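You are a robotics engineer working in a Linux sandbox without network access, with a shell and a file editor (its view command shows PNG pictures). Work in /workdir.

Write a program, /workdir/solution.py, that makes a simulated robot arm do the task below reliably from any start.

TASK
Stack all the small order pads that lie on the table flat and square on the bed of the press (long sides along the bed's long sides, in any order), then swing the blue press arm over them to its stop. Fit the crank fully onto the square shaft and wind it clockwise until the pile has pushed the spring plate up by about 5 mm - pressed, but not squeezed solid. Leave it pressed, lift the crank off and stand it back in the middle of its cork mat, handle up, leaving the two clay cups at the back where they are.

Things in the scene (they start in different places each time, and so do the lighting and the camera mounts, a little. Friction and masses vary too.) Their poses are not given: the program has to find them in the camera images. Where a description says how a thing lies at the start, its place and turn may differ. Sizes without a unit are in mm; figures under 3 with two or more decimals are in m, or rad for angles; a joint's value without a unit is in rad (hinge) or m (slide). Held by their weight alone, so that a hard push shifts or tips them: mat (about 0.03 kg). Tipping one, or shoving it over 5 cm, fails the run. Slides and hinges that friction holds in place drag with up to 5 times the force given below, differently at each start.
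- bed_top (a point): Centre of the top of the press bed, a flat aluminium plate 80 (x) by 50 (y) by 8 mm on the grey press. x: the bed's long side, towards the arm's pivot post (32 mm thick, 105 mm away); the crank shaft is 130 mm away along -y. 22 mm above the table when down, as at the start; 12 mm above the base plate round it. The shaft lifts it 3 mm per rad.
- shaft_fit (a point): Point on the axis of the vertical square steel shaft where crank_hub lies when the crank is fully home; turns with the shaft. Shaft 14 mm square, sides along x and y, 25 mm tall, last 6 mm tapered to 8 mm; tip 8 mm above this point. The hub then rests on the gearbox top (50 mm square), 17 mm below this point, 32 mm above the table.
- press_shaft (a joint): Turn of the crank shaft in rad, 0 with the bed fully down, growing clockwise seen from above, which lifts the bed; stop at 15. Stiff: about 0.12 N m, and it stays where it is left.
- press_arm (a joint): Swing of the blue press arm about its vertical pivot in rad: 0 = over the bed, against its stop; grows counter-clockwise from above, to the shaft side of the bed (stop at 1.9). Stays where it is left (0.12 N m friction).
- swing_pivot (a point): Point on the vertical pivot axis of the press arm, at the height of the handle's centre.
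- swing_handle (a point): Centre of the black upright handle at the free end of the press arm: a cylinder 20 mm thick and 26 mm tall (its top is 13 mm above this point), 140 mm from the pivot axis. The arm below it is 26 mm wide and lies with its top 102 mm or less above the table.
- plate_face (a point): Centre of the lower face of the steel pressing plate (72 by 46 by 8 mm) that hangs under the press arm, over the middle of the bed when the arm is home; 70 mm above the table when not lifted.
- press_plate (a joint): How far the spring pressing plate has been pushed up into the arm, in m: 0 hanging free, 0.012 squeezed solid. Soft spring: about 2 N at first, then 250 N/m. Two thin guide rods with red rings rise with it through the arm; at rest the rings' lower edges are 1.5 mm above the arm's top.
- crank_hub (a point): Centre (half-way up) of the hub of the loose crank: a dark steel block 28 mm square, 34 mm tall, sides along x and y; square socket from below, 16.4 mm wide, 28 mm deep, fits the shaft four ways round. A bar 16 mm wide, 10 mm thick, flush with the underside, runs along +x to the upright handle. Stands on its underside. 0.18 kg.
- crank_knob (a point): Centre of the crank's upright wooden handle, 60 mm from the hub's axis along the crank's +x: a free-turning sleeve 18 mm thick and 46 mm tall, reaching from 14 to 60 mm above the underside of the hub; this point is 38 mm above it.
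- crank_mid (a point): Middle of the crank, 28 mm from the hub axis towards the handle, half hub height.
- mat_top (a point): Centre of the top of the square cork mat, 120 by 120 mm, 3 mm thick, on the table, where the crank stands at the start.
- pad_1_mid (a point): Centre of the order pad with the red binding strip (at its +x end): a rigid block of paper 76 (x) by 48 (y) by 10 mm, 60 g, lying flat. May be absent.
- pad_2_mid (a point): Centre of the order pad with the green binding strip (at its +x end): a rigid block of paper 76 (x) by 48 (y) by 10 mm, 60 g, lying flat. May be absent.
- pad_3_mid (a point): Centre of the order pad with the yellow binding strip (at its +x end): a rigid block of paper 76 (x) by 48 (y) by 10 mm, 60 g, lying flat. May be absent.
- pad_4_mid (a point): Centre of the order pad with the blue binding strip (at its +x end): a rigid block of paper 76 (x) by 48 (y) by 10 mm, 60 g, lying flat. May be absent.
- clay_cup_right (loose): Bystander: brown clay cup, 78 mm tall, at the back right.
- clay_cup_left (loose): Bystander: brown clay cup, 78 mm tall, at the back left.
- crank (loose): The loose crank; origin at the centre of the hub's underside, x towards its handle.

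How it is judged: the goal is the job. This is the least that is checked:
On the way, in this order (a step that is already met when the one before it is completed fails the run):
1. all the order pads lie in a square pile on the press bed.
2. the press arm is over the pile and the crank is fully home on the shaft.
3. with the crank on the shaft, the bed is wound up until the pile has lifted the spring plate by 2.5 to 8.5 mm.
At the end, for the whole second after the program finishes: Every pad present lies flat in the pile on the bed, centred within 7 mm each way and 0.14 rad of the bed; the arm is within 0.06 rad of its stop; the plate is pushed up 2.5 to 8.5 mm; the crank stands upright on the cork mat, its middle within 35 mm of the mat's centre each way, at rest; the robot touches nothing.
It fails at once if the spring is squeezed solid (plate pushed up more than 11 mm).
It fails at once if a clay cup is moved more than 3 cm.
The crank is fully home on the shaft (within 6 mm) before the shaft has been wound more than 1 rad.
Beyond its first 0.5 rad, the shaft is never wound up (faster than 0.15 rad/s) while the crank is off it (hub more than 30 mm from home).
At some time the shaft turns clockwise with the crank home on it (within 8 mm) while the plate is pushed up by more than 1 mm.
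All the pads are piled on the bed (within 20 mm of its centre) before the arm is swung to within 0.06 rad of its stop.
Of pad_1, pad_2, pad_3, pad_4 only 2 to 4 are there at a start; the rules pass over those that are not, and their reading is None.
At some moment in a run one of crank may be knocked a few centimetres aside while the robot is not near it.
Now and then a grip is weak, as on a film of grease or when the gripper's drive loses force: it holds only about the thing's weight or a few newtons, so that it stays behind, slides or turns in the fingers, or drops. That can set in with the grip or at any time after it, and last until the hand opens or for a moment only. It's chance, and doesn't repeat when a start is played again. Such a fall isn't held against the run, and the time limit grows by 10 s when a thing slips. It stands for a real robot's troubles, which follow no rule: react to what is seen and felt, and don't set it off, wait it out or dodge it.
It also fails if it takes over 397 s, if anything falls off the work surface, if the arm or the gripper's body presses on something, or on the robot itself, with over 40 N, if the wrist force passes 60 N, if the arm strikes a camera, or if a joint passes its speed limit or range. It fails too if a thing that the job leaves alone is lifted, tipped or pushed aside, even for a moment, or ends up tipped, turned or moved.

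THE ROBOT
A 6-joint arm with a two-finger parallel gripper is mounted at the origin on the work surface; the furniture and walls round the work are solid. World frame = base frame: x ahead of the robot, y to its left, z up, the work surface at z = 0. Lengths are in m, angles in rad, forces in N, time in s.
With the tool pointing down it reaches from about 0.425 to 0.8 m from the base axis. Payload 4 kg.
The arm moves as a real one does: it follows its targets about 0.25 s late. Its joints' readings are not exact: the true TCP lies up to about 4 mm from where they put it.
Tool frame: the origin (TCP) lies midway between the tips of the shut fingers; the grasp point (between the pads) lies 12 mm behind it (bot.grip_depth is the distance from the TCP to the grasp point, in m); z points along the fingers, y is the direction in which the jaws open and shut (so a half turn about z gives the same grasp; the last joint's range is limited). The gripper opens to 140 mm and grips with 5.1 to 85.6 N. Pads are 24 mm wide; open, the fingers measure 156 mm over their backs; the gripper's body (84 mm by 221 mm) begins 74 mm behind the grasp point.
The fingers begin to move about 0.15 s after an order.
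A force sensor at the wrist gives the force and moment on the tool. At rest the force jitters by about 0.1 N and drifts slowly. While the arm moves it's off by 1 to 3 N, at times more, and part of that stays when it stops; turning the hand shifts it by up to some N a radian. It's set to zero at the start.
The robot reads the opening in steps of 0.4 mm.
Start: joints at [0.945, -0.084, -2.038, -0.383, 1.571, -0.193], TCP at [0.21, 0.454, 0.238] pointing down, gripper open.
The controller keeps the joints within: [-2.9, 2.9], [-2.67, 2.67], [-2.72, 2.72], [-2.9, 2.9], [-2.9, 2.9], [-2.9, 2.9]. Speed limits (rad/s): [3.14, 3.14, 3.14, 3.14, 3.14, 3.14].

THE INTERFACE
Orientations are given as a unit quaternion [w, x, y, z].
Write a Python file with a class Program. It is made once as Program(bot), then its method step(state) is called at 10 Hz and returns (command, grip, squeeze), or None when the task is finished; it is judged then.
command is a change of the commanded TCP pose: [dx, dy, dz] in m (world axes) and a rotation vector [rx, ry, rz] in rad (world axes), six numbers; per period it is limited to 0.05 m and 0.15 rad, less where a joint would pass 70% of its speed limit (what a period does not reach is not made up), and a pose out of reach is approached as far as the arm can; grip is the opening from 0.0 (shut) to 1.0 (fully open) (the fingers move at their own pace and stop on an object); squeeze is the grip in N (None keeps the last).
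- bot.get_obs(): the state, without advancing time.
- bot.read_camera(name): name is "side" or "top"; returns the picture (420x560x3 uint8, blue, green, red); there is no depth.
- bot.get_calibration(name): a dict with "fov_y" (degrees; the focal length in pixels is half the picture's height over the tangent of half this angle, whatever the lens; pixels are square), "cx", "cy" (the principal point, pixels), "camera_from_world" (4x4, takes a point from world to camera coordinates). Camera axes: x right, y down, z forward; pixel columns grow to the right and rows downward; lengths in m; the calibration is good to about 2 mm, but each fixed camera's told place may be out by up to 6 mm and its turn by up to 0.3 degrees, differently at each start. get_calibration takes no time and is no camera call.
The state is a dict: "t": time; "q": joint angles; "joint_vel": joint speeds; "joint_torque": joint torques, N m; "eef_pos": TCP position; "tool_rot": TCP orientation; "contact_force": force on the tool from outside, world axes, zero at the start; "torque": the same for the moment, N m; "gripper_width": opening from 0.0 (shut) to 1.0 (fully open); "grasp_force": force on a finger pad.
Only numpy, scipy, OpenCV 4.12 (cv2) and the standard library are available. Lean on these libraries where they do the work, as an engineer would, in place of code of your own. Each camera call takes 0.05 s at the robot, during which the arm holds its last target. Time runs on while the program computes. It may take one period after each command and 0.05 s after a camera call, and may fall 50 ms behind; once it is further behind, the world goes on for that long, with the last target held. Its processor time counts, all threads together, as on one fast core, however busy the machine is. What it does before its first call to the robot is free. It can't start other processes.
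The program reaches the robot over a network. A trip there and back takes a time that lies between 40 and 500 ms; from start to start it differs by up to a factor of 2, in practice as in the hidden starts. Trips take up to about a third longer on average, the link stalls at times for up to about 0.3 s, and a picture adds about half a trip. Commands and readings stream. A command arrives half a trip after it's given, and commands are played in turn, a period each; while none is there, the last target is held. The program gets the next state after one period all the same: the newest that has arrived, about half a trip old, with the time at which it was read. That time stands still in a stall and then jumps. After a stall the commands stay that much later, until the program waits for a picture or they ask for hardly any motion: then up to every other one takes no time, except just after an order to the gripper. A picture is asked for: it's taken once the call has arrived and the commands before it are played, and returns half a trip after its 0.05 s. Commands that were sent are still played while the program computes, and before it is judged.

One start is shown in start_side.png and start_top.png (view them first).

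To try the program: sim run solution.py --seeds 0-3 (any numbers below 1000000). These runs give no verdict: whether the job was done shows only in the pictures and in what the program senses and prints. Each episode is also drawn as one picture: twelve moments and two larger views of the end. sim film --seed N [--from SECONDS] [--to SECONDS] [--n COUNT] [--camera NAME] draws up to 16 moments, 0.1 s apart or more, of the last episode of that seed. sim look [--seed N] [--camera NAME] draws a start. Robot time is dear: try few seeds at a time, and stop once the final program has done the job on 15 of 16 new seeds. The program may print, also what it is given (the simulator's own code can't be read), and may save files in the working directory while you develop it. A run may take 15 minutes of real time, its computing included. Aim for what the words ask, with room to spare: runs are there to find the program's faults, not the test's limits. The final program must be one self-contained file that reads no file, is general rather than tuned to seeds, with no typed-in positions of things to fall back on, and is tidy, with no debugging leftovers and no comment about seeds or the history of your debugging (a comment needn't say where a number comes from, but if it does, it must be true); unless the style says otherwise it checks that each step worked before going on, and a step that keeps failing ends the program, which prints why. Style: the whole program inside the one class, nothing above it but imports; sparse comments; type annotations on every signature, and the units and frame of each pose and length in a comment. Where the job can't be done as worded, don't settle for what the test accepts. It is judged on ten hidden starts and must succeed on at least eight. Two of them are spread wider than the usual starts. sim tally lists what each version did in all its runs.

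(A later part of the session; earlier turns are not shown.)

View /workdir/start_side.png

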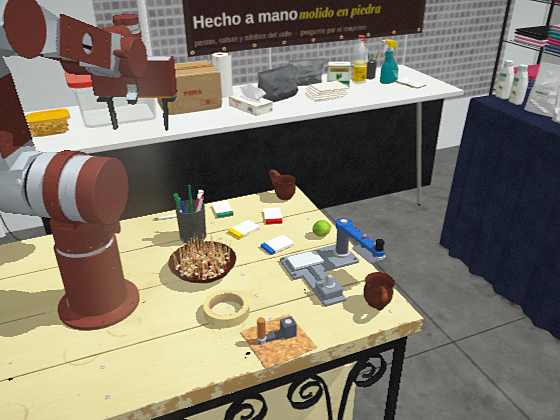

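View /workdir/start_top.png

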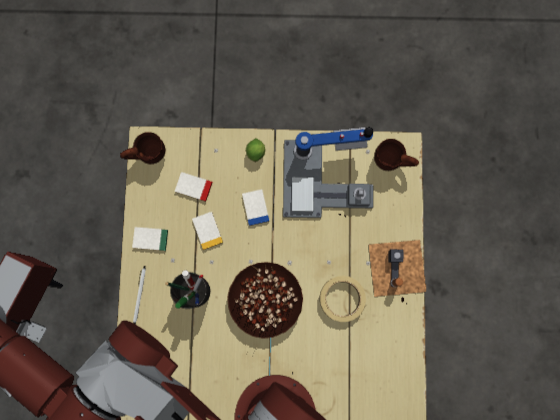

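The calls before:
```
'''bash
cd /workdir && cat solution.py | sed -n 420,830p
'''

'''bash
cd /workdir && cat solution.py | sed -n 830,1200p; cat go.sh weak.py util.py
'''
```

```text
                error = self.relative(self.mat, self.compose(crank, (self.CRANK_MID_X, 0, 0)))[:2]
                self.say(f"crank is {np.round(error * 1000)} mm off the mat's centre")
                if np.abs(error).max() < 0.015:
                    return
            if attempt == 6:
                break
            rest = self.rest_pose()
            yaw = yield from self.pick_crank(rest)
            if yaw is not None:
                yield from self.set_crank_down(rest, yaw)
            yield from self.survey()
        raise RuntimeError("the crank could not be stood on its mat")

    def rest_pose(self) -> np.ndarray:
        """The crank's pose (seen frame) when centred on the mat, clear of the wrist's limits."""
        yaw = np.arctan2(-self.mat[1], -self.mat[0]) + np.pi / 4
        return self.compose(np.array([*self.mat[:2], yaw]), (-self.CRANK_MID_X, 0, 0))

    def pick_crank(self, goal: np.ndarray) -> Act:
        """Lifts the crank from where the last look shows it. Returns the tool yaw (rad) that
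        gives it the pose goal (seen frame), or None if another look is needed."""
        crank, z = self.find_crank(self.GEARBOX_Z), self.GEARBOX_Z
        fitted = crank is not None and self.on_shaft(crank)
        if fitted:
            crank[:2] = self.on_press(self.SHAFT, z)[:2]
        else:
            crank, z = self.find_crank(self.MAT_Z), self.MAT_Z
        if crank is None:
            yield from self.right_crank()
            return None
        if not fitted and self.press_gap(crank, 0.052) < 0.003:
            yield from self.free_crank(crank)
            return None
        yaw, drop = self.plan_yaws(crank, self.reachable_yaws(crank, crank[2]), [goal])
        self.opening = 0.052
        yield from self.hover(crank, yaw)
        if not fitted and self.crank_has_moved(crank):
            self.say("the crank has moved")
            return None
        if fitted or self.on_mat(crank, margin=0.020):
            yield from self.move_z(z + self.HUB_GRIP_Z)
        else:
            yield from self.feel_down(z + self.HUB_GRIP_Z, 0.014)
        if not (yield from self.grasp(self.HUB_WIDTH, self.GENTLE)):
            self.say("the crank was not gripped")
            return None
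        yield from self.move_z(self.CRANK_CARRY_Z, speed=0.03 if fitted else 0.08)
        if not self.holds(self.HUB_WIDTH):
            self.say("the crank slipped out")
            return None
        return drop[2]

    def set_crank_down(self, rest: np.ndarray, yaw: float) -> Act:
        """rest: the crank's pose, seen frame; yaw: the tool's, rad.

        The hub comes down on an arc round the place of the bar's tip, so that a crank
        that has sagged in the fingers lands on that tip and is rolled level."""
        def arc(height: float) -> np.ndarray:
            """TCP (robot frame, m) with the fingertips height m above the mat."""
            pads = self.bot.grip_depth
            ahead = self.BAR_TIP_X - np.sqrt(max(radius**2 - (height + pads) ** 2, 0))
            return self.place(rest, np.array([ahead, 0, self.MAT_Z + height])) + self.offset

        radius = np.hypot(self.BAR_TIP_X, self.HUB_GRIP_Z + self.bot.grip_depth)
        top = radius - self.bot.grip_depth - 0.003
        if self.holds(self.HUB_WIDTH):
            yield from self.hover(arc(top) - self.offset, yaw, self.CRANK_CARRY_Z, speed=0.12)
            yield from self.move_z(self.MAT_Z + top, speed=0.04)
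        if not self.holds(self.HUB_WIDTH):
            self.say("the crank slipped out")
            return
        zero = yield from self.mean_force()
        for share in self.ramp(3.0):
            if np.linalg.norm(self.force - zero) > 15 or not self.holds(self.HUB_WIDTH):
                break
            yield self.command(arc(top + share * (self.HUB_GRIP_Z + 0.003 - top)), yaw)
        else:
            yield from self.settle()
            yield from self.lower(self.MAT_Z + self.HUB_GRIP_Z - 0.002, lead=0.002, limit=5.0)
        yield from self.open(0.052)

    def free_crank(self, crank: np.ndarray) -> Act:
        """Brings a crank (pose, seen frame) that stands against the press back to the mat."""
        self.say("the crank stands against the press")
        # Tool pose in the crank's frame, thickness and fingertip height, m: hub lengthwise, or bar.
        grips = (((0, 0, np.pi / 2), self.HUB_WIDTH, self.HUB_GRIP_Z), ((0.032, 0, 0), 0.016, 0.002))
        grip, size, z = max(grips, key=lambda g: min(self.press_gap(self.compose(crank, g[0]), g[1] + 0.016), 0.005))
        pick, z = self.compose(crank, grip), z + self.MAT_Z
        rest = self.compose(self.rest_pose(), grip)
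        yaw, drop = self.plan_yaws(pick, self.reachable_yaws(pick, pick[2]), [rest])
        self.opening = size + 0.016
        yield from self.hover(pick, yaw)
        yield from self.feel_down(z, 0.038 - z)
        if (yield from self.grasp(size, self.GENTLE)):
            yield from self.move_z(self.CRANK_CARRY_Z, speed=0.06)
            yield from self.hover(drop, drop[2], self.CRANK_CARRY_Z, speed=0.12)
        if self.holds(size):
            yield from self.move_z(z + 0.020, speed=0.06)
            yield from self.lower(z - 0.001, lead=0.003, limit=6.0)
        yield from self.open(size + 0.016)

    def right_crank(self) -> Act:
        """Takes a crank that lies on its side by the hub, rolls it most of the way up over
        the mat and lets it settle on its underside."""
        fallen = self.find_fallen_crank()
        if fallen is None:
            raise RuntimeError("the crank is seen neither upright nor on its side")
        self.say("the crank lies on its side")
        pick = self.compose(fallen, (-0.027, 0, 0))
        yaw = min(self.reachable_yaws(pick, pick[2]), key=lambda y: abs(self.wrap(y - pick[2])))
        self.opening = 0.048
        yield from self.hover(pick, yaw)
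        yield from self.feel_down(self.MAT_Z + 0.005, 0.030)
        if not (yield from self.grasp(self.HUB_WIDTH, 2 * self.GENTLE)):
            return
        yield from self.rise(self.CRANK_CARRY_Z)
        turned = abs(self.wrap(yaw - pick[2])) > 1  # the body's bracket would hit the table if tilted
        yield from self.hover(self.mat, np.pi / 2 if turned else -np.pi / 2, self.CRANK_CARRY_Z, speed=0.12)
        tilt = 0.0 if turned else 1.2
        for share in self.ramp(tilt / 0.4):
            yield self.command(self.pos, self.yaw, tilt * share)
        z = self.MAT_Z + 0.027 * np.sin(tilt) + 0.005 * np.cos(tilt)
        yield from self.move_z(z + 0.012, speed=0.05)
        yield from self.lower(z - 0.002, lead=0.0015, limit=4.0)
        yield from self.open(0.050)
        yield from self.wait(5)
        yield from self.glide(self.pos + 0.05 * np.array([0, -np.sin(tilt), np.cos(tilt)]), self.yaw, 0.06)
        yield from self.rise()
        for share in self.ramp(tilt / 0.4):
            yield self.command(self.pos, self.yaw, tilt * (1 - share))

    def crank_has_moved(self, crank: np.ndarray) -> bool:
        """Whether the side camera shows the crank gone from its pose (seen frame) at the last look.
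        A pose that a second look has confirmed is trusted."""
        before = self.side_shift(crank, self.MAT_Z, self.pictures["side"], whole=True)
        if before is None or np.hypot(*(crank - self.doubted)[:2]) < 0.002:
            return False
        now = self.side_shift(crank, self.MAT_Z, self.bot.read_camera("side"), whole=True)
        if now is not None and np.linalg.norm(now - before) < 1.5:
            return False
        self.doubted = crank
        return True

    def crank_is_at(self, pose: np.ndarray, z: float, pixels: float) -> bool:
        """Whether a new side picture shows the handle of a crank at pose (seen frame), z m high."""
        shift = self.side_shift(pose, z, self.bot.read_camera("side"), whole=False)
        return shift is not None and np.linalg.norm(shift - self.side_bias) < pixels

    def press_gap(self, tool: np.ndarray, opening: float) -> float:
        """Distance (m) from the press to fingers opening m apart at pose tool (seen frame)."""
        fingers = self.fingertips(tool, opening)
        return min(self.gap(pose, half, fingers) for pose, half, _ in self.press_boxes(self.PLATE_Z))

    def on_mat(self, crank: np.ndarray, margin: float = 0.0) -> bool:
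        """Whether the hub of a crank at this pose (seen frame) is margin m inside the mat."""
        return self.gap(self.mat, self.MAT_HALF, crank[None]) < -margin

    def on_shaft(self, crank: np.ndarray) -> bool:
        """crank: pose, seen frame."""
        return np.linalg.norm(self.relative(self.press, crank)[:2] - self.SHAFT) < 0.005

    # ---------------------------------------------------------------- motion

    @property
    def tcp(self) -> np.ndarray:
        """Robot frame, m."""
        return np.asarray(self.state["eef_pos"])

    @property
    def force(self) -> np.ndarray:
        return np.asarray(self.state["contact_force"])

    @property
    def width(self) -> float:
        """Between the fingers, m."""
        return self.state["gripper_width"] * self.STROKE

    def tool_rotation(self) -> Rotation:
        return Rotation.from_quat(self.state["tool_rot"], scalar_first=True)

    def tool_yaw(self) -> float:
        jaws = self.tool_rotation().apply([0, 1, 0])
        return float(np.arctan2(jaws[0], -jaws[1]))

    def target_rotation(self) -> Rotation:
        return Rotation.from_euler("yxz", [-self.tilt, np.pi, self.yaw])

    def wrist(self, point: np.ndarray, yaw: float) -> float:
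        """The last joint's angle (rad) with the tool over point (m, either world frame)."""
        return self.wrist_bias + np.arctan2(point[1], point[0]) - yaw

    def reachable_yaws(self, point: np.ndarray, yaw: float) -> list[float]:
        """Tool yaws (rad) that give the same grasp over point (m), nearest first."""
        yaws = self.wrap(yaw) + np.pi * np.arange(-2, 3)
        return sorted((y for y in yaws if abs(self.wrist(point, y)) < self.WRIST_RANGE),
                      key=lambda y: abs(y - self.yaw))

    def plan_yaws(self, pick: np.ndarray, yaws: list[float], drops: list[np.ndarray]) -> tuple[float, np.ndarray]:
        """Of the tool yaws (rad) at pick and the poses drops (both seen frame), the yaw and the
        tool's pose at the drop that need the least turning."""
        options = []
        for first, drop, laps in product(yaws, drops, (0, -1, 1)):
            last = first + self.wrap(drop[2] - pick[2]) + 2 * np.pi * laps
            if abs(self.wrist(drop, last)) < self.WRIST_RANGE:
                options.append((2 * abs(last - first) + abs(first - self.yaw), first, [*drop[:2], last]))
        _, first, drop = min(options)
        return first, np.array(drop)

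    def command(self, pos: np.ndarray, yaw: float, tilt: float | None = None) -> np.ndarray:
        """The command that takes the target to pos (robot frame, m), yaw and tilt (rad)."""
        shift, before = pos - self.pos, self.target_rotation()
        self.pos, self.yaw, self.tilt = np.array(pos), yaw, self.tilt if tilt is None else tilt
        return np.r_[shift, (self.target_rotation() * before.inv()).as_rotvec()]

    def wait(self, periods: int) -> Act:
        for _ in range(periods):
            yield np.zeros(6)

    def mean_force(self) -> Act:
        readings = []
        for _ in range(3):
            yield np.zeros(6)
            readings.append(self.force)
        return np.mean(readings, axis=0)

    @staticmethod
    def ramp(seconds: float) -> np.ndarray:
        """A smooth rise to 1, one value a period."""
        u = np.linspace(0, 1, max(int(np.ceil(seconds * 10)), 3) + 1)[1:]
        return u * u * (3 - 2 * u)

    def path(self, pos: np.ndarray, shares: np.ndarray) -> np.ndarray:
        """Points on an arc round the base, shares of the way to pos (robot frame, m)."""
        start, end = (np.array([np.hypot(p[0], p[1]), np.arctan2(p[1], p[0]), p[2]]) for p in (self.pos, pos))
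        radius, bearing, z = (start + np.outer(shares, end - start)).T
        return np.c_[radius * np.cos(bearing), radius * np.sin(bearing), z]

    def glide(self, pos: np.ndarray, yaw: float, speed: float = 0.28) -> Act:
        """To pos (robot frame, m) and yaw (rad) at a mean speed of at most speed, m/s."""
        length = np.linalg.norm(np.diff(self.path(pos, np.linspace(0, 1, 10)), axis=0), axis=1).sum()
        shares = self.ramp(max(length / speed, abs(yaw - self.yaw) / 0.95, np.sqrt(length * 4)))
        for point, turn in zip(self.path(pos, shares), self.yaw + shares * (yaw - self.yaw)):
            yield self.command(point, turn)

    def travel(self, pos: np.ndarray, yaw: float, z: float, speed: float = 0.28) -> Act:
        """To pos (robot frame, m), at least z m above the table, and over the pens if they are near."""
        if self.pen_gap(self.path(pos, np.linspace(0, 1, 40)) - self.offset) < 0.050:
            z = self.OVER_PENS_Z
        yield from self.rise(z)
        if pos[2] < z + self.offset[2] - 0.001:
            yield from self.glide(np.r_[pos[:2], z + self.offset[2]], yaw, speed)
            yield from self.wait(3)
        yield from self.glide(pos, yaw, speed)

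    def settle(self, tolerance: float = 0.0005) -> Act:
        """Waits until the arm is within tolerance (m) of its target; False if it stops short."""
        still, last = 0, self.state
        for _ in range(50):
            turn = abs(self.wrap(self.tool_yaw() - self.yaw))
            if max(np.linalg.norm(self.tcp - self.pos), 0.05 * turn) < tolerance:
                return True
            yield np.zeros(6)
            if self.state["t"] > last["t"]:
                still = still + 1 if np.abs(self.state["q"] - last["q"]).max() < 3e-4 else 0
                last = self.state
            if still > 10:
                break
        return False

    def hover(self, point: np.ndarray, yaw: float, z: float = TRAVEL_Z, speed: float = 0.28) -> Act:
        """Goes to z m above the table over point (seen frame, m)."""
        goal = np.array([point[0], point[1], z]) + self.offset
        for _ in range(3):
            yield from self.travel(goal, yaw, z, speed)
            if (yield from self.settle(0.001)):
                return
            # The controller's target differs from the sum of the commands: take it from the arm.
            self.pos = self.tcp.copy()
            yield np.r_[0, 0, 0, (self.target_rotation() * self.tool_rotation().inv()).as_rotvec()]
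        raise RuntimeError(f"{np.round(goal, 3)} is out of reach")

    def rise(self, z: float = TRAVEL_Z) -> Act:
        """Straight up to at least z m above the table."""
        if self.pos[2] < z + self.offset[2] - 0.001:
            yield from self.glide(np.r_[self.pos[:2], z + self.offset[2]], self.yaw, 0.18)

    def move_z(self, z: float, speed: float = 0.12) -> Act:
        """Straight to z m above the table."""
        yield from self.glide(np.r_[self.pos[:2], z + self.offset[2]], self.yaw, speed)
        yield from self.settle()

    def lower(self, z: float, lead: float, limit: float) -> Act:
        """Creeps down to z m above the table, the target at most lead m ahead of the arm.
        Stops at a force over limit and returns it (robot axes), else None; stops too if the
        fingers lose what they hold."""
        z += self.offset[2]
        width = self.width
        zero = yield from self.mean_force()
        for _ in range(15 + int(14 * (self.tcp[2] - z) / lead)):
            touch = self.force - zero
            lost = self.opening == 0 and self.width < width - 0.004
            if lost or np.linalg.norm(touch) > limit:
                yield self.command(np.r_[self.pos[:2], self.tcp[2]], self.yaw)
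                yield from self.wait(7)
                return None if lost else touch
            if self.tcp[2] < z + 0.0004:
                break
            target = min(self.pos[2], max(z, self.tcp[2] - lead, self.pos[2] - lead / 5))
            yield self.command(np.r_[self.pos[:2], target], self.yaw)
        return None

    def feel_down(self, z: float, doubt: float) -> Act:
        """Lowers the open fingers to z m above the table, feeling the last doubt m of the way."""
        yield from self.move_z(z + doubt)
        if (yield from self.lower(z, lead=0.001, limit=3.0)) is not None:
            yield from self.move_z(self.tcp[2] - self.offset[2] + 0.001)

    def open(self, opening: float) -> Act:
        """opening: m."""
        self.opening = opening
        for _ in range(30):
            yield np.zeros(6)
            if abs(self.width - opening) < 0.002:
                return

    def close(self, squeeze: float) -> Act:
        self.opening, self.squeeze = 0.0, squeeze
        for _ in range(20):
            yield np.zeros(6)
            if self.state["grasp_force"] > 0.5 * squeeze or self.width < 0.002:
                break
        yield from self.wait(2)

    def grasp(self, size: float, squeeze: float) -> Act:
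        """Closes on a thing size m thick; lets go again and returns False if the grip is wrong."""
        opening = max(self.opening, size + 0.012)
        yield from self.close(squeeze)
        if self.holds(size) and self.state["grasp_force"] > 0.4 * squeeze:
            return True
        yield from self.open(opening)
        return False

    def holds(self, size: float) -> bool:
        """size: m."""
        return abs(self.width - size) < 0.004

    def survey(self) -> Act:
        """Gets out of the cameras' way and looks."""
        yield from self.travel(*self.park, self.TRAVEL_Z)
        yield from self.settle(0.02)
        self.look()

    # ---------------------------------------------------------------- geometry

    @staticmethod
    def wrap(angle: float) -> float:
        return (angle + np.pi) % (2 * np.pi) - np.pi

    @staticmethod
    def place(pose: np.ndarray, points: np.ndarray) -> np.ndarray:
        """Points (m) from the frame of pose to the frame pose is given in."""
        c, s = np.cos(pose[2]), np.sin(pose[2])
        return points @ np.array([[c, s, 0], [-s, c, 0], [0, 0, 1]]) + (pose[0], pose[1], 0)

    def compose(self, pose: np.ndarray, local: tuple[float, float, float]) -> np.ndarray:
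        """The pose local, given in the frame of pose, in the frame pose is given in."""
        return self.place(pose, np.array(local, float)) + (0, 0, pose[2])

    def relative(self, frame: np.ndarray, pose: np.ndarray) -> np.ndarray:
        """pose in the frame of the pose frame."""
        return self.place(np.array([0, 0, -frame[2]]), pose - frame)

    def on_press(self, point: tuple[float, float], z: float) -> np.ndarray:
        """A press frame point in the seen frame, m."""
        return self.place(self.press, np.array([*point, z]))

    def arm_pose(self, angle: float) -> np.ndarray:
        """Seen frame: origin on the pivot, x along the press arm."""
        return self.compose(self.press, (*self.PIVOT, np.pi + angle))

    def press_boxes(self, top: float) -> list[Box]:
        """Base, leg, bed with a pile top m high, gearbox with shaft, and post."""
        parts = (((0.039, 0), (0.091, 0.045), 0.010), ((0, -0.1), (0.028, 0.064), 0.016),
                 ((0, 0), self.BED_HALF, top), (self.SHAFT, (0.025, 0.025), 0.057),
                 (self.PIVOT, (0.020, 0.020), self.CAP_Z))  # centre, half sizes, height; press frame, m
        return [(self.compose(self.press, (*centre, 0)), half, z) for centre, half, z in parts]

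    def arm_box(self) -> Box:
        """The press arm as the last look shows it."""
        return self.compose(self.arm_pose(self.find_arm()), (0.065, 0, 0)), (0.085, 0.020), self.CAP_Z

    def pen_gap(self, points: np.ndarray) -> float:
        """Least distance (m) from points (seen frame) to the pens, which lean out of their cup."""
        return min((np.linalg.norm(points[:, :2] - cup, axis=1).min() - 0.068 for cup in self.pen_cups), default=1.0)

    def fingertips(self, tool: np.ndarray, opening: float) -> np.ndarray:
        """Points (m) under the fingers, opening m apart, in the frame the pose tool is given in."""
        finger = self.grid((0.012, 0.004), 0) + (0, opening / 2 + 0.004, 0)
        return self.place(tool, np.vstack([finger, -finger]))

    def gap(self, pose: np.ndarray, half: tuple[float, float], points: np.ndarray) -> float:
        """Least distance (m, negative inside) from a rectangle at pose to points in the same frame."""
        return float((np.abs(self.relative(pose, points)[:, :2]) - half).max(axis=1).min())

    @staticmethod
    def grid(half: tuple[float, float], z: float) -> np.ndarray:
        """Points (m) that fill a rectangle round the origin at height z."""
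        x, y = (np.linspace(-h, h, int(h / 0.002) + 2) for h in half)
        return np.array(np.meshgrid(x, y, z)).reshape(3, -1).T

    @staticmethod
```

```text
    @staticmethod
    def edges(corners: list[tuple[float, float]], z: float) -> np.ndarray:
        """Pairs of points (m) just left and right of a line of corners at height z."""
        pairs = []
        for a, b in zip(np.array(corners[:-1]), np.array(corners[1:])):
            length = np.linalg.norm(b - a)
            left = np.array([a[1] - b[1], b[0] - a[0]]) * 0.0015 / length
            count = int(length / 0.003) + 1
            for point in a + np.outer((np.arange(count) + 0.5) / count, b - a):
                pairs.append([[*(point + left), z], [*(point - left), z]])
        return np.array(pairs)

    def box_edges(self, x0: float, x1: float, y: float, z: float) -> np.ndarray:
        """Pairs of points (m) inside and outside the rectangle x0..x1, -y..y."""
        return self.edges([(x0, -y), (x1, -y), (x1, y), (x0, y), (x0, -y)], z)

    @staticmethod
    def circle(x: float, radius: float, z: float) -> np.ndarray:
        """Points (m) round (x, 0, z)."""
        a = np.linspace(0, 2 * np.pi, 16, endpoint=False)
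        return np.c_[x + radius * np.cos(a), radius * np.sin(a), np.full(16, z)]

    # ---------------------------------------------------------------- vision

    def camera_matrix(self, name: str) -> np.ndarray:
        """3x4, from world (m) to pixels."""
        cal = self.bot.get_calibration(name)
        focal = 210 / np.tan(np.radians(cal["fov_y"]) / 2)
        inner = np.array([[focal, 0, cal["cx"]], [0, focal, cal["cy"]], [0, 0, 1]])
        return inner @ np.asarray(cal["camera_from_world"])[:3]

    def project(self, points: np.ndarray, camera: str = "top") -> np.ndarray:
        """Seen frame (m) to pixels."""
        rays = points @ self.cameras[camera][:, :3].T + self.cameras[camera][:, 3]
        return rays[..., :2] / rays[..., 2:]

    def unproject(self, pixels: np.ndarray, z: float) -> np.ndarray:
        """Top camera pixels to (x, y) at height z, seen frame, m."""
        plane = self.cameras["top"] @ np.array([[1, 0, 0], [0, 1, 0], [0, 0, z], [0, 0, 1]])
        pixels = np.asarray(pixels, float)
        return cv2.perspectiveTransform(pixels.reshape(-1, 1, 2), np.linalg.inv(plane)).reshape(pixels.shape)

    def pixel_size(self, z: float) -> float:
        """Of the top camera at height z, m."""
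        return float(np.linalg.norm(np.diff(self.unproject([[280, 210], [281, 210]], z), axis=0)))

    def sample(self, image: np.ndarray, points: np.ndarray) -> np.ndarray:
        """A top camera map's values at points (seen frame, m)."""
        pixels = self.project(points)
        return ndimage.map_coordinates(image, [pixels[..., 1], pixels[..., 0]], order=1, mode="nearest")

    def look(self) -> None:
        """Takes both pictures and makes log colour maps relative to the table top."""
        self.pictures = {name: self.bot.read_camera(name) for name in ("top", "side")}
        blue, green, red = cv2.split(np.log(self.pictures["top"].astype(np.float32) + 8))
        warm, ruddy, light = (red + green) / 2 - blue, red - green, (red + green + blue) / 3
        wood = (warm > 0.18) & (warm < 0.6) & (np.abs(ruddy) < 0.2) & (light > np.percentile(light, 70))
        self.warm, self.ruddy, self.light = (m - np.median(m[wood]) for m in (warm, ruddy, light))
        self.grey = self.soft(-self.warm, 0.05, 0.2) * self.soft(-np.abs(self.ruddy), -0.35, -0.22)
        self.steel = (self.soft(-self.warm, 0.0, 0.2) * self.soft(-self.light, 0.3, 0.55)
                      * self.soft(self.warm, -0.9, -0.6))
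        self.handle = self.soft(self.ruddy, 0.12, 0.33) * self.soft(self.warm, 0.0, 0.2)
        self.colours = {  # about 1 on a binding strip, down to half that in haze
            "red": self.ruddy / 1.35,
            "green": -(self.ruddy + 0.08) / 0.5 * self.soft(-np.abs(self.warm + 0.22), -0.45, -0.3),
            "yellow": self.warm / 0.75 * self.soft(-np.abs(self.ruddy), -0.45, -0.3),
            "blue": -(self.warm + 0.3) / 0.85,
        }
        arm_blue = np.percentile(self.colours["blue"], 99.8)  # the press arm outweighs all else blue
        self.blue = self.soft(self.colours["blue"], 0.35 * arm_blue, 0.85 * arm_blue)
        self.table = np.zeros(wood.shape, np.uint8)
        boards = cv2.morphologyEx(wood.astype(np.uint8), cv2.MORPH_OPEN, np.ones((7, 7)))
        cv2.fillConvexPoly(self.table, cv2.convexHull(cv2.findNonZero(boards)), 1)

    @staticmethod
    def soft(values: np.ndarray, low: float, high: float) -> np.ndarray:
        return np.clip((values - low) / (high - low), 0, 1)

    @staticmethod
    def blobs(mask: np.ndarray, least: float, most: float) -> list[np.ndarray]:
        """Pixel lists of the blobs with an area in a range, largest first."""
        count, labels, stats, _ = cv2.connectedComponentsWithStats(mask.astype(np.uint8))
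        found = [np.argwhere(labels == i)[:, ::-1] for i in range(1, count) if least <= stats[i, 4] <= most]
        return sorted(found, key=len, reverse=True)

    def contrast(self, pose: np.ndarray, model: list[tuple[np.ndarray, np.ndarray]]) -> float:
        """Mean step across a model's edges at pose (seen frame); model: (map, point pairs)."""
        steps = [self.sample(image, self.place(pose, pairs)) @ (1, -1) for image, pairs in model]
        return float(np.concatenate(steps).mean())

    @staticmethod
    def refine(score: Callable[[np.ndarray], float], pose: np.ndarray) -> np.ndarray:
        """The pose near pose with the highest score."""
        for size in (1.0, 0.4):
            simplex = pose + size * np.vstack([np.zeros(3), np.diag([0.002, 0.002, 0.04])])
            pose = optimize.minimize(lambda p: -score(p), pose, method="Nelder-Mead", options={
                "initial_simplex": simplex, "xatol": 2e-4, "fatol": 1e-3, "maxfev": 120}).x
        return pose

    def find_press(self) -> np.ndarray:
        """Pose, seen frame."""
        arms = self.blobs(self.blue > 0.5, 400, 3000)
        if not arms:
            raise RuntimeError("the press arm is not seen")
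        arm = np.zeros(self.warm.shape, bool)
        arm[arms[0][:, 1], arms[0][:, 0]] = True
        depth = ndimage.distance_transform_edt(ndimage.binary_fill_holes(arm))
        pivot = self.unproject(np.argwhere(depth > depth.max() - 1).mean(axis=0)[::-1], self.ARM_Z)
        outline = [(0.110, 0.045), (-0.052, 0.045), (-0.052, -0.045), (-0.028, -0.045), (-0.028, -0.164),
                   (0.028, -0.164), (0.028, -0.045), (0.070, -0.045)]
        bed = self.box_edges(-self.BED_HALF[0], *self.BED_HALF, self.BED_Z)
        model = [(self.grey, self.edges(outline, 0.005)), (2 * self.soft(self.light, -0.6, 0.2), bed)]
        starts = [self.compose(np.array([*pivot, yaw]), (-self.PIVOT[0], 0, 0))
                  for yaw in np.arange(-np.pi, np.pi, 0.015)]
        pose = self.refine(lambda p: self.contrast(p, model), max(starts, key=lambda p: self.contrast(p, model)))
        if self.contrast(pose, model) < 0.3:
            raise RuntimeError("the press is not seen")
        return pose

    def find_arm(self) -> float:
        """The press arm's swing, rad."""
        sides = [(self.blue, self.edges([(x0, y), (x1, y)], self.ARM_Z - 0.006))
                 for x0, x1, y in ((0.03, 0.13, -0.013), (0.13, 0.03, 0.013))]
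        angles = np.arange(-0.1, 2.0, 0.04)
        spine = self.grid((0.05, 0.012), self.ARM_Z) + (0.08, 0, 0)
        rough = max(angles, key=lambda a: self.sample(self.blue, self.place(self.arm_pose(a), spine)).mean())
        return float(max(rough + np.arange(-0.05, 0.05, 0.002), key=lambda a: self.contrast(self.arm_pose(a), sides)))

    def find_pads(self, z: float) -> dict[str, np.ndarray]:
        """Poses (seen frame) of the pads in view, their tops taken as z m high."""
        poses = {colour: self.find_pad(colour, z) for colour in self.colours}
        return {colour: pose for colour, pose in poses.items() if pose is not None}

    def find_either_side(self, colour: str, z: float) -> np.ndarray | None:
        """As find_pad, for a pad that may have fallen over onto its face."""
        pose = self.find_pad(colour, z)
        return self.find_brown(self.PAD_HALF, z) if pose is None else pose

    def find_pad(self, colour: str, z: float) -> np.ndarray | None:
        """Pose (seen frame) of a pad whose top is z m high."""
        (length, width), strength = self.PAD_HALF, self.colours[colour]
        z -= self.PAD_THICK / 2
        seam = length - self.STRIP_WIDTH
        sheet = self.grid((0.027, 0.020), z) - (0.007, 0, 0)
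        band_edges, sheet_edges = self.box_edges(seam, length, width, z), self.box_edges(-length, seam, width, z)
        paper = self.grey * (self.soft(self.light, -1.25, -1.0) + self.soft(self.light, -0.3, 0.0)) / 2

        def match(pose: np.ndarray) -> float:
            """1 for a lit sheet, about 0.5 for one in shade."""
            return float(np.percentile(self.sample(paper, self.place(pose, sheet)), 20))

        found = []
        for blob in [b for level in (0.2, 0.35, 0.55) for b in self.blobs(self.table & (strength > level), 50, 260)]:
            points = self.unproject(blob, z)
            axis = np.linalg.eigh(np.cov(points.T))[1][:, 0]
            start = max((np.r_[points.mean(axis=0) - way * (length + seam) / 2, np.arctan2(way[1], way[0])]
                         for way in (axis, -axis)), key=match)
            in_reach = np.hypot(*start[:2]) > self.NEAREST and self.sample(self.table, self.place(start, sheet)).mean() > 0.7
            if not in_reach or match(start) < 0.25:
                continue
            core = np.percentile(strength[blob[:, 1], blob[:, 0]], 70)
            model = [(self.soft(strength, 0.15 * core, 0.85 * core), band_edges), (0.5 * paper, sheet_edges)]
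            pose = self.refine(lambda p: self.contrast(p, model), start)
            if (fit := self.contrast(pose, model[:1])) > 0.35:
                found.append((fit * match(pose), pose))
        return max(found, key=lambda item: item[0])[1] if found else None

    def find_mat(self) -> np.ndarray:
        """Pose, seen frame."""
        pose = self.find_brown(self.MAT_HALF, self.MAT_Z)
        if pose is None:
            raise RuntimeError("the cork mat is not seen")
        return pose

    def find_brown(self, half: tuple[float, float], z: float) -> np.ndarray | None:
        """Pose (seen frame) of a cork or cardboard rectangle with half sizes half, z m high."""
        area = 4 * half[0] * half[1] / self.pixel_size(z) ** 2
        outline = self.box_edges(-half[0], *half, z)
        not_clay = self.soft(-self.ruddy, -0.65, -0.5) * self.soft(self.light, -1.6, -1.3)
        found = []
        for tint in (0.22, 0.15, 0.09):
            brown = self.soft(self.ruddy, 0.35 * tint, tint) * self.soft(self.warm, 0.0, 0.7 * tint) * not_clay
            mask = cv2.morphologyEx(cv2.blur(brown, (3, 3)), cv2.MORPH_OPEN, np.ones((5, 5))) > 0.5
            for blob in self.blobs(mask, 0.4 * area, 1.6 * area):
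                centre, sides, degrees = cv2.minAreaRect(self.unproject(blob, z).astype(np.float32))
                start = np.array([*centre, np.radians(degrees + 90 * (sides[1] > sides[0]))])
                pose = self.refine(lambda p: self.contrast(p, [(brown, outline)]), start)
                if np.hypot(*pose[:2]) > self.NEAREST and (fit := self.contrast(pose, [(brown, outline)])) > 0.3:
                    found.append((fit, pose))
        return max(found, key=lambda item: item[0])[1] if found else None

    def find_crank(self, z: float) -> np.ndarray | None:
        """Pose (seen frame) of the upright crank, its underside taken as z m high."""
        shine = self.soft(self.light - cv2.morphologyEx(self.light, cv2.MORPH_OPEN, np.ones((9, 9))), 0.1, 0.65)
        hub, disc = self.circle(0, 0.011, z + 0.034), self.circle(0, 0.003, z + 0.034)
        bar = self.grid((0.008, 0.004), z + 0.010) + (0.032, 0, 0)
        knob = self.circle(self.KNOB_X, 0.004, z + 0.060)
        sides = [(self.steel, self.edges([(x0, y), (x1, y)], z + 0.005))
                 for x0, x1, y in ((0.02, 0.046, -0.008), (0.046, 0.02, 0.008))]

        def match(pose: np.ndarray) -> float:
            parts = ((self.steel, hub), (shine, disc), (self.steel, bar), (self.handle, knob))
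            return float(np.prod([self.sample(image, self.place(pose, pts)).mean() for image, pts in parts]))

        spots = cv2.GaussianBlur(shine * self.grey, (0, 0), 1.5) * cv2.blur(self.steel, (13, 13))
        starts = []
        for row, column in np.argwhere((spots > 0.15) & (spots == ndimage.maximum_filter(spots, 9))):
            x, y = self.unproject((column, row), z + 0.034)
            if min(np.hypot(x - near[0], y - near[1]) for near in (self.mat, self.press)) < 0.22:
                starts += [np.array([x, y, yaw]) for yaw in np.arange(-np.pi, np.pi, 0.08)]
        if not starts or match(best := max(starts, key=match)) < 0.15:
            return None
        rim = np.stack([self.circle(0, r, z + 0.034) for r in (0.005, 0.008)], axis=1)
        return self.refine(lambda p: self.contrast(p, [(3 * self.light, rim), *sides]), best)

    def find_fallen_crank(self) -> np.ndarray | None:
        """Pose (seen frame) of a crank on its side: origin on the hub's underside, x out of it."""
        def parts(side: int) -> list[np.ndarray]:
            """Outlines (m) of hub, bar and handle, the bar along y on that side."""
            boxes = ((-0.034, 0.0, 0.014, 0.0, 0.017), (-0.010, 0.0, 0.018, 0.032, 0.014),
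                     (-0.060, -0.014, 0.009, self.KNOB_X, 0.012))
            return [self.box_edges(x0, x1, half, z) + (0, side * y, 0) for x0, x1, half, y, z in boxes]

        def match(pose: np.ndarray, side: int) -> float:
            inner = [0.6 * part[:, 0] + 0.4 * part[:, 0].mean(axis=0) for part in outlines[side]]
            return float(np.prod([self.sample(image, self.place(pose, points)).mean()
                                  for image, points in zip((self.steel, self.steel, wood), inner)]))

        outlines = {side: parts(side) for side in (-1, 1)}
        wood = self.soft(self.ruddy, 0.2, 0.45) * self.soft(self.warm, 0.1, 0.4)
        hubs = cv2.morphologyEx(self.table & (self.steel > 0.6), cv2.MORPH_OPEN, np.ones((8, 8)))
        starts = []
        for blob in self.blobs(hubs, 80, 500):
            x, y = self.unproject(blob.mean(axis=0), 0.017)
            if np.hypot(x - self.mat[0], y - self.mat[1]) < 0.25:
                starts += [(self.compose(np.array([x, y, yaw]), (0.017, 0, 0)), side)
                           for yaw in np.arange(-np.pi, np.pi, 0.08) for side in outlines]
        if not starts or match(*(best := max(starts, key=lambda start: match(*start)))) < 0.3:
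            return None
        pose, side = best
        model = list(zip((self.steel, self.steel, wood), outlines[side]))
        return self.refine(lambda p: self.contrast(p, model) + match(p, side), pose)

    def side_shift(self, crank: np.ndarray, z: float, picture: np.ndarray, whole: bool) -> np.ndarray | None:
        """Pixels from where a side picture should show the whole crank, or its handle, to where
        it does. crank: pose, seen frame; z: height of its underside, m."""
        zoom, reach = 4, 12
        parts = [(np.vstack([self.circle(self.KNOB_X, 0.009, z + h) for h in (0.014, 0.060)]), 1.0)]
        if whole:
            for half, x, height in (((0.014, 0.014), 0.0, 0.034), ((0.028, 0.008), 0.040, 0.010)):
                parts.insert(0, (np.vstack([self.grid(half, z + h) for h in (0, height)]) + (x, 0, 0), -1.0))
        outlines = [self.project(self.place(crank, points), "side") for points, _ in parts]
        corner = np.floor(np.vstack(outlines).min(axis=0)) - 3
        size = (np.ceil(np.vstack(outlines).max(axis=0)) + 4 - corner).astype(int)
        template = np.zeros(size[::-1] * zoom, np.float32)
        for outline, (_, value) in zip(outlines, parts):
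            pixels = np.round((outline - corner + 0.5) * zoom - 0.5).astype(np.int32)
            cv2.fillConvexPoly(template, cv2.convexHull(pixels), value)
        patch = cv2.getRectSubPix(picture, tuple(size + 2 * reach), tuple(corner + (size - 1) / 2))
        blue, _, red = cv2.split(np.log(patch.astype(np.float32) + 15))
        warmth = cv2.resize(np.clip(red - blue, -0.1, 1.3), None, fx=zoom, fy=zoom)
        _, score, _, where = cv2.minMaxLoc(cv2.matchTemplate(warmth, template, cv2.TM_CCOEFF_NORMED))
        return np.array(where) / zoom - reach if score > 0.45 else None

    def ring_height(self) -> float:
        """Height (m, up to a constant) of the inner guide rod's red ring in the side picture;
        NaN if it is not seen."""
        low, high = (self.project(self.on_press(self.ROD, self.ARM_Z + h), "side") for h in (0.004, 0.014))
        centre = np.round(low + self.side_bias)
        patch = cv2.getRectSubPix(self.pictures["side"], (15, 15), tuple(centre))
        blue, green, red = cv2.split(patch.astype(np.float32))
        weight = np.maximum(red - np.maximum(green, blue) - 30, 0)
        if weight.sum() < 50:
            return np.nan
        return (centre[1] + ndimage.center_of_mass(weight)[0]) * 0.010 / (high[1] - low[1])

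    def open_table(self, known: list[Box]) -> np.ndarray:
        """Top camera mask of the table less the known boxes."""
        mask = cv2.erode(self.table, np.ones((7, 7)))
        for pose, half, z in known:
            points = np.vstack([self.grid((half[0] + 0.005, half[1] + 0.005), h) for h in (0, z)])
            pixels = np.round(self.project(self.place(pose, points))).astype(np.int32)
            cv2.fillConvexPoly(mask, cv2.convexHull(pixels), 0)
        return mask

    def clutter_distance(self, known: list[Box]) -> np.ndarray:
        """Top camera map of the distance (m) to whatever is neither table, shadow nor a known box."""
        tint = np.hypot(self.warm, self.ruddy)
        odd = (tint > 0.28) | ((self.light < -0.55) & (tint > 0.14)) | ((self.light < -0.7) & (self.ruddy > 0.06))
        clutter = cv2.morphologyEx(self.open_table(known) & odd, cv2.MORPH_OPEN, np.ones((4, 4)))
        return cv2.distanceTransform(1 - clutter, cv2.DIST_L2, 5) * self.pixel_size(0.05)

    def find_pen_cups(self) -> np.ndarray:
        """Centres (x, y; seen frame, m) of discs that are dark, busy all over and not clay brown."""
        known = [(pose, self.PAD_HALF, self.PAD_THICK) for pose in self.find_pads(self.PAD_THICK).values()]
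        known += [*self.press_boxes(self.BED_Z), self.arm_box()]
        size = 2 * round(0.040 / self.pixel_size(0.08)) + 1
        disc = cv2.getStructuringElement(cv2.MORPH_ELLIPSE, (size, size)).astype(np.float32)
        busy = self.soft(cv2.morphologyEx(self.light, cv2.MORPH_GRADIENT, np.ones((5, 5))), 0.0, 0.4)
        dark, ruddy, inside = (cv2.filter2D(m.astype(np.float32), -1, disc / disc.sum()) for m in (
            busy * self.soft(-self.light, 0.2, 1.3), self.ruddy, self.open_table(known)))
        score = dark * (ruddy < 0.05) * (inside > 0.85)
        peaks = np.argwhere((score > max(0.75 * score.max(), 0.2)) & (score == ndimage.maximum_filter(score, 15)))
        return np.array([self.unproject(peak[::-1], 0.08) for peak in peaks]).reshape(-1, 2)
cat solution.py tail.txt > dev.py; sim run dev.py --seeds $1
import pickle,sys,numpy as np
for n in sys.argv[1:]:
    log=pickle.load(open(f'data/run_{n}.pkl','rb'))['log'];c=0;on=False;grips=0
    for l in log:
        c=c+1 if l['op']==0 else 0
        grips+=c==1
        w=c>14 and l['grasp_force']<.6*l['sq']
        if w and not on: print(n,f"{l['t']:.1f}",l['tag'],f"g{l['grasp_force']:.1f}/{l['sq']} w{l['gripper_width']*140:.1f}")
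        on=w
    print(n,'grips',grips)
import pickle,cv2,numpy as np
def load(k): return pickle.load(open(f'/workdir/data/cap_{k}.pkl','rb'))
def proj(c,P):
    P=np.asarray(P,float);T=c['camera_from_world'];f=210/np.tan(np.radians(c['fov_y'])/2)
    q=P@T[:3,:3].T+T[:3,3]
    return q[...,:2]/q[...,2:]*f+[c['cx'],c['cy']]
def back(c,uv,z):
    T=c['camera_from_world'];f=210/np.tan(np.radians(c['fov_y'])/2)
    uv=np.asarray(uv,float)
    d=np.concatenate([(uv-[c['cx'],c['cy']])/f,np.ones(uv.shape[:-1]+(1,))],-1)@T[:3,:3]
    o=-T[:3,:3].T@T[:3,3]
    return o+d*((z-o[2])/d[...,2:])
def ortho(im,c,z,x0,x1,y0,y1,r):
    X,Y=np.meshgrid(np.arange(x1,x0,-r),np.arange(y1,y0,-r),indexing='ij')
    uv=proj(c,np.stack([X,Y,0*X+z],-1)).astype(np.float32)
    return cv2.remap(im,uv[...,0],uv[...,1],cv2.INTER_CUBIC)
```

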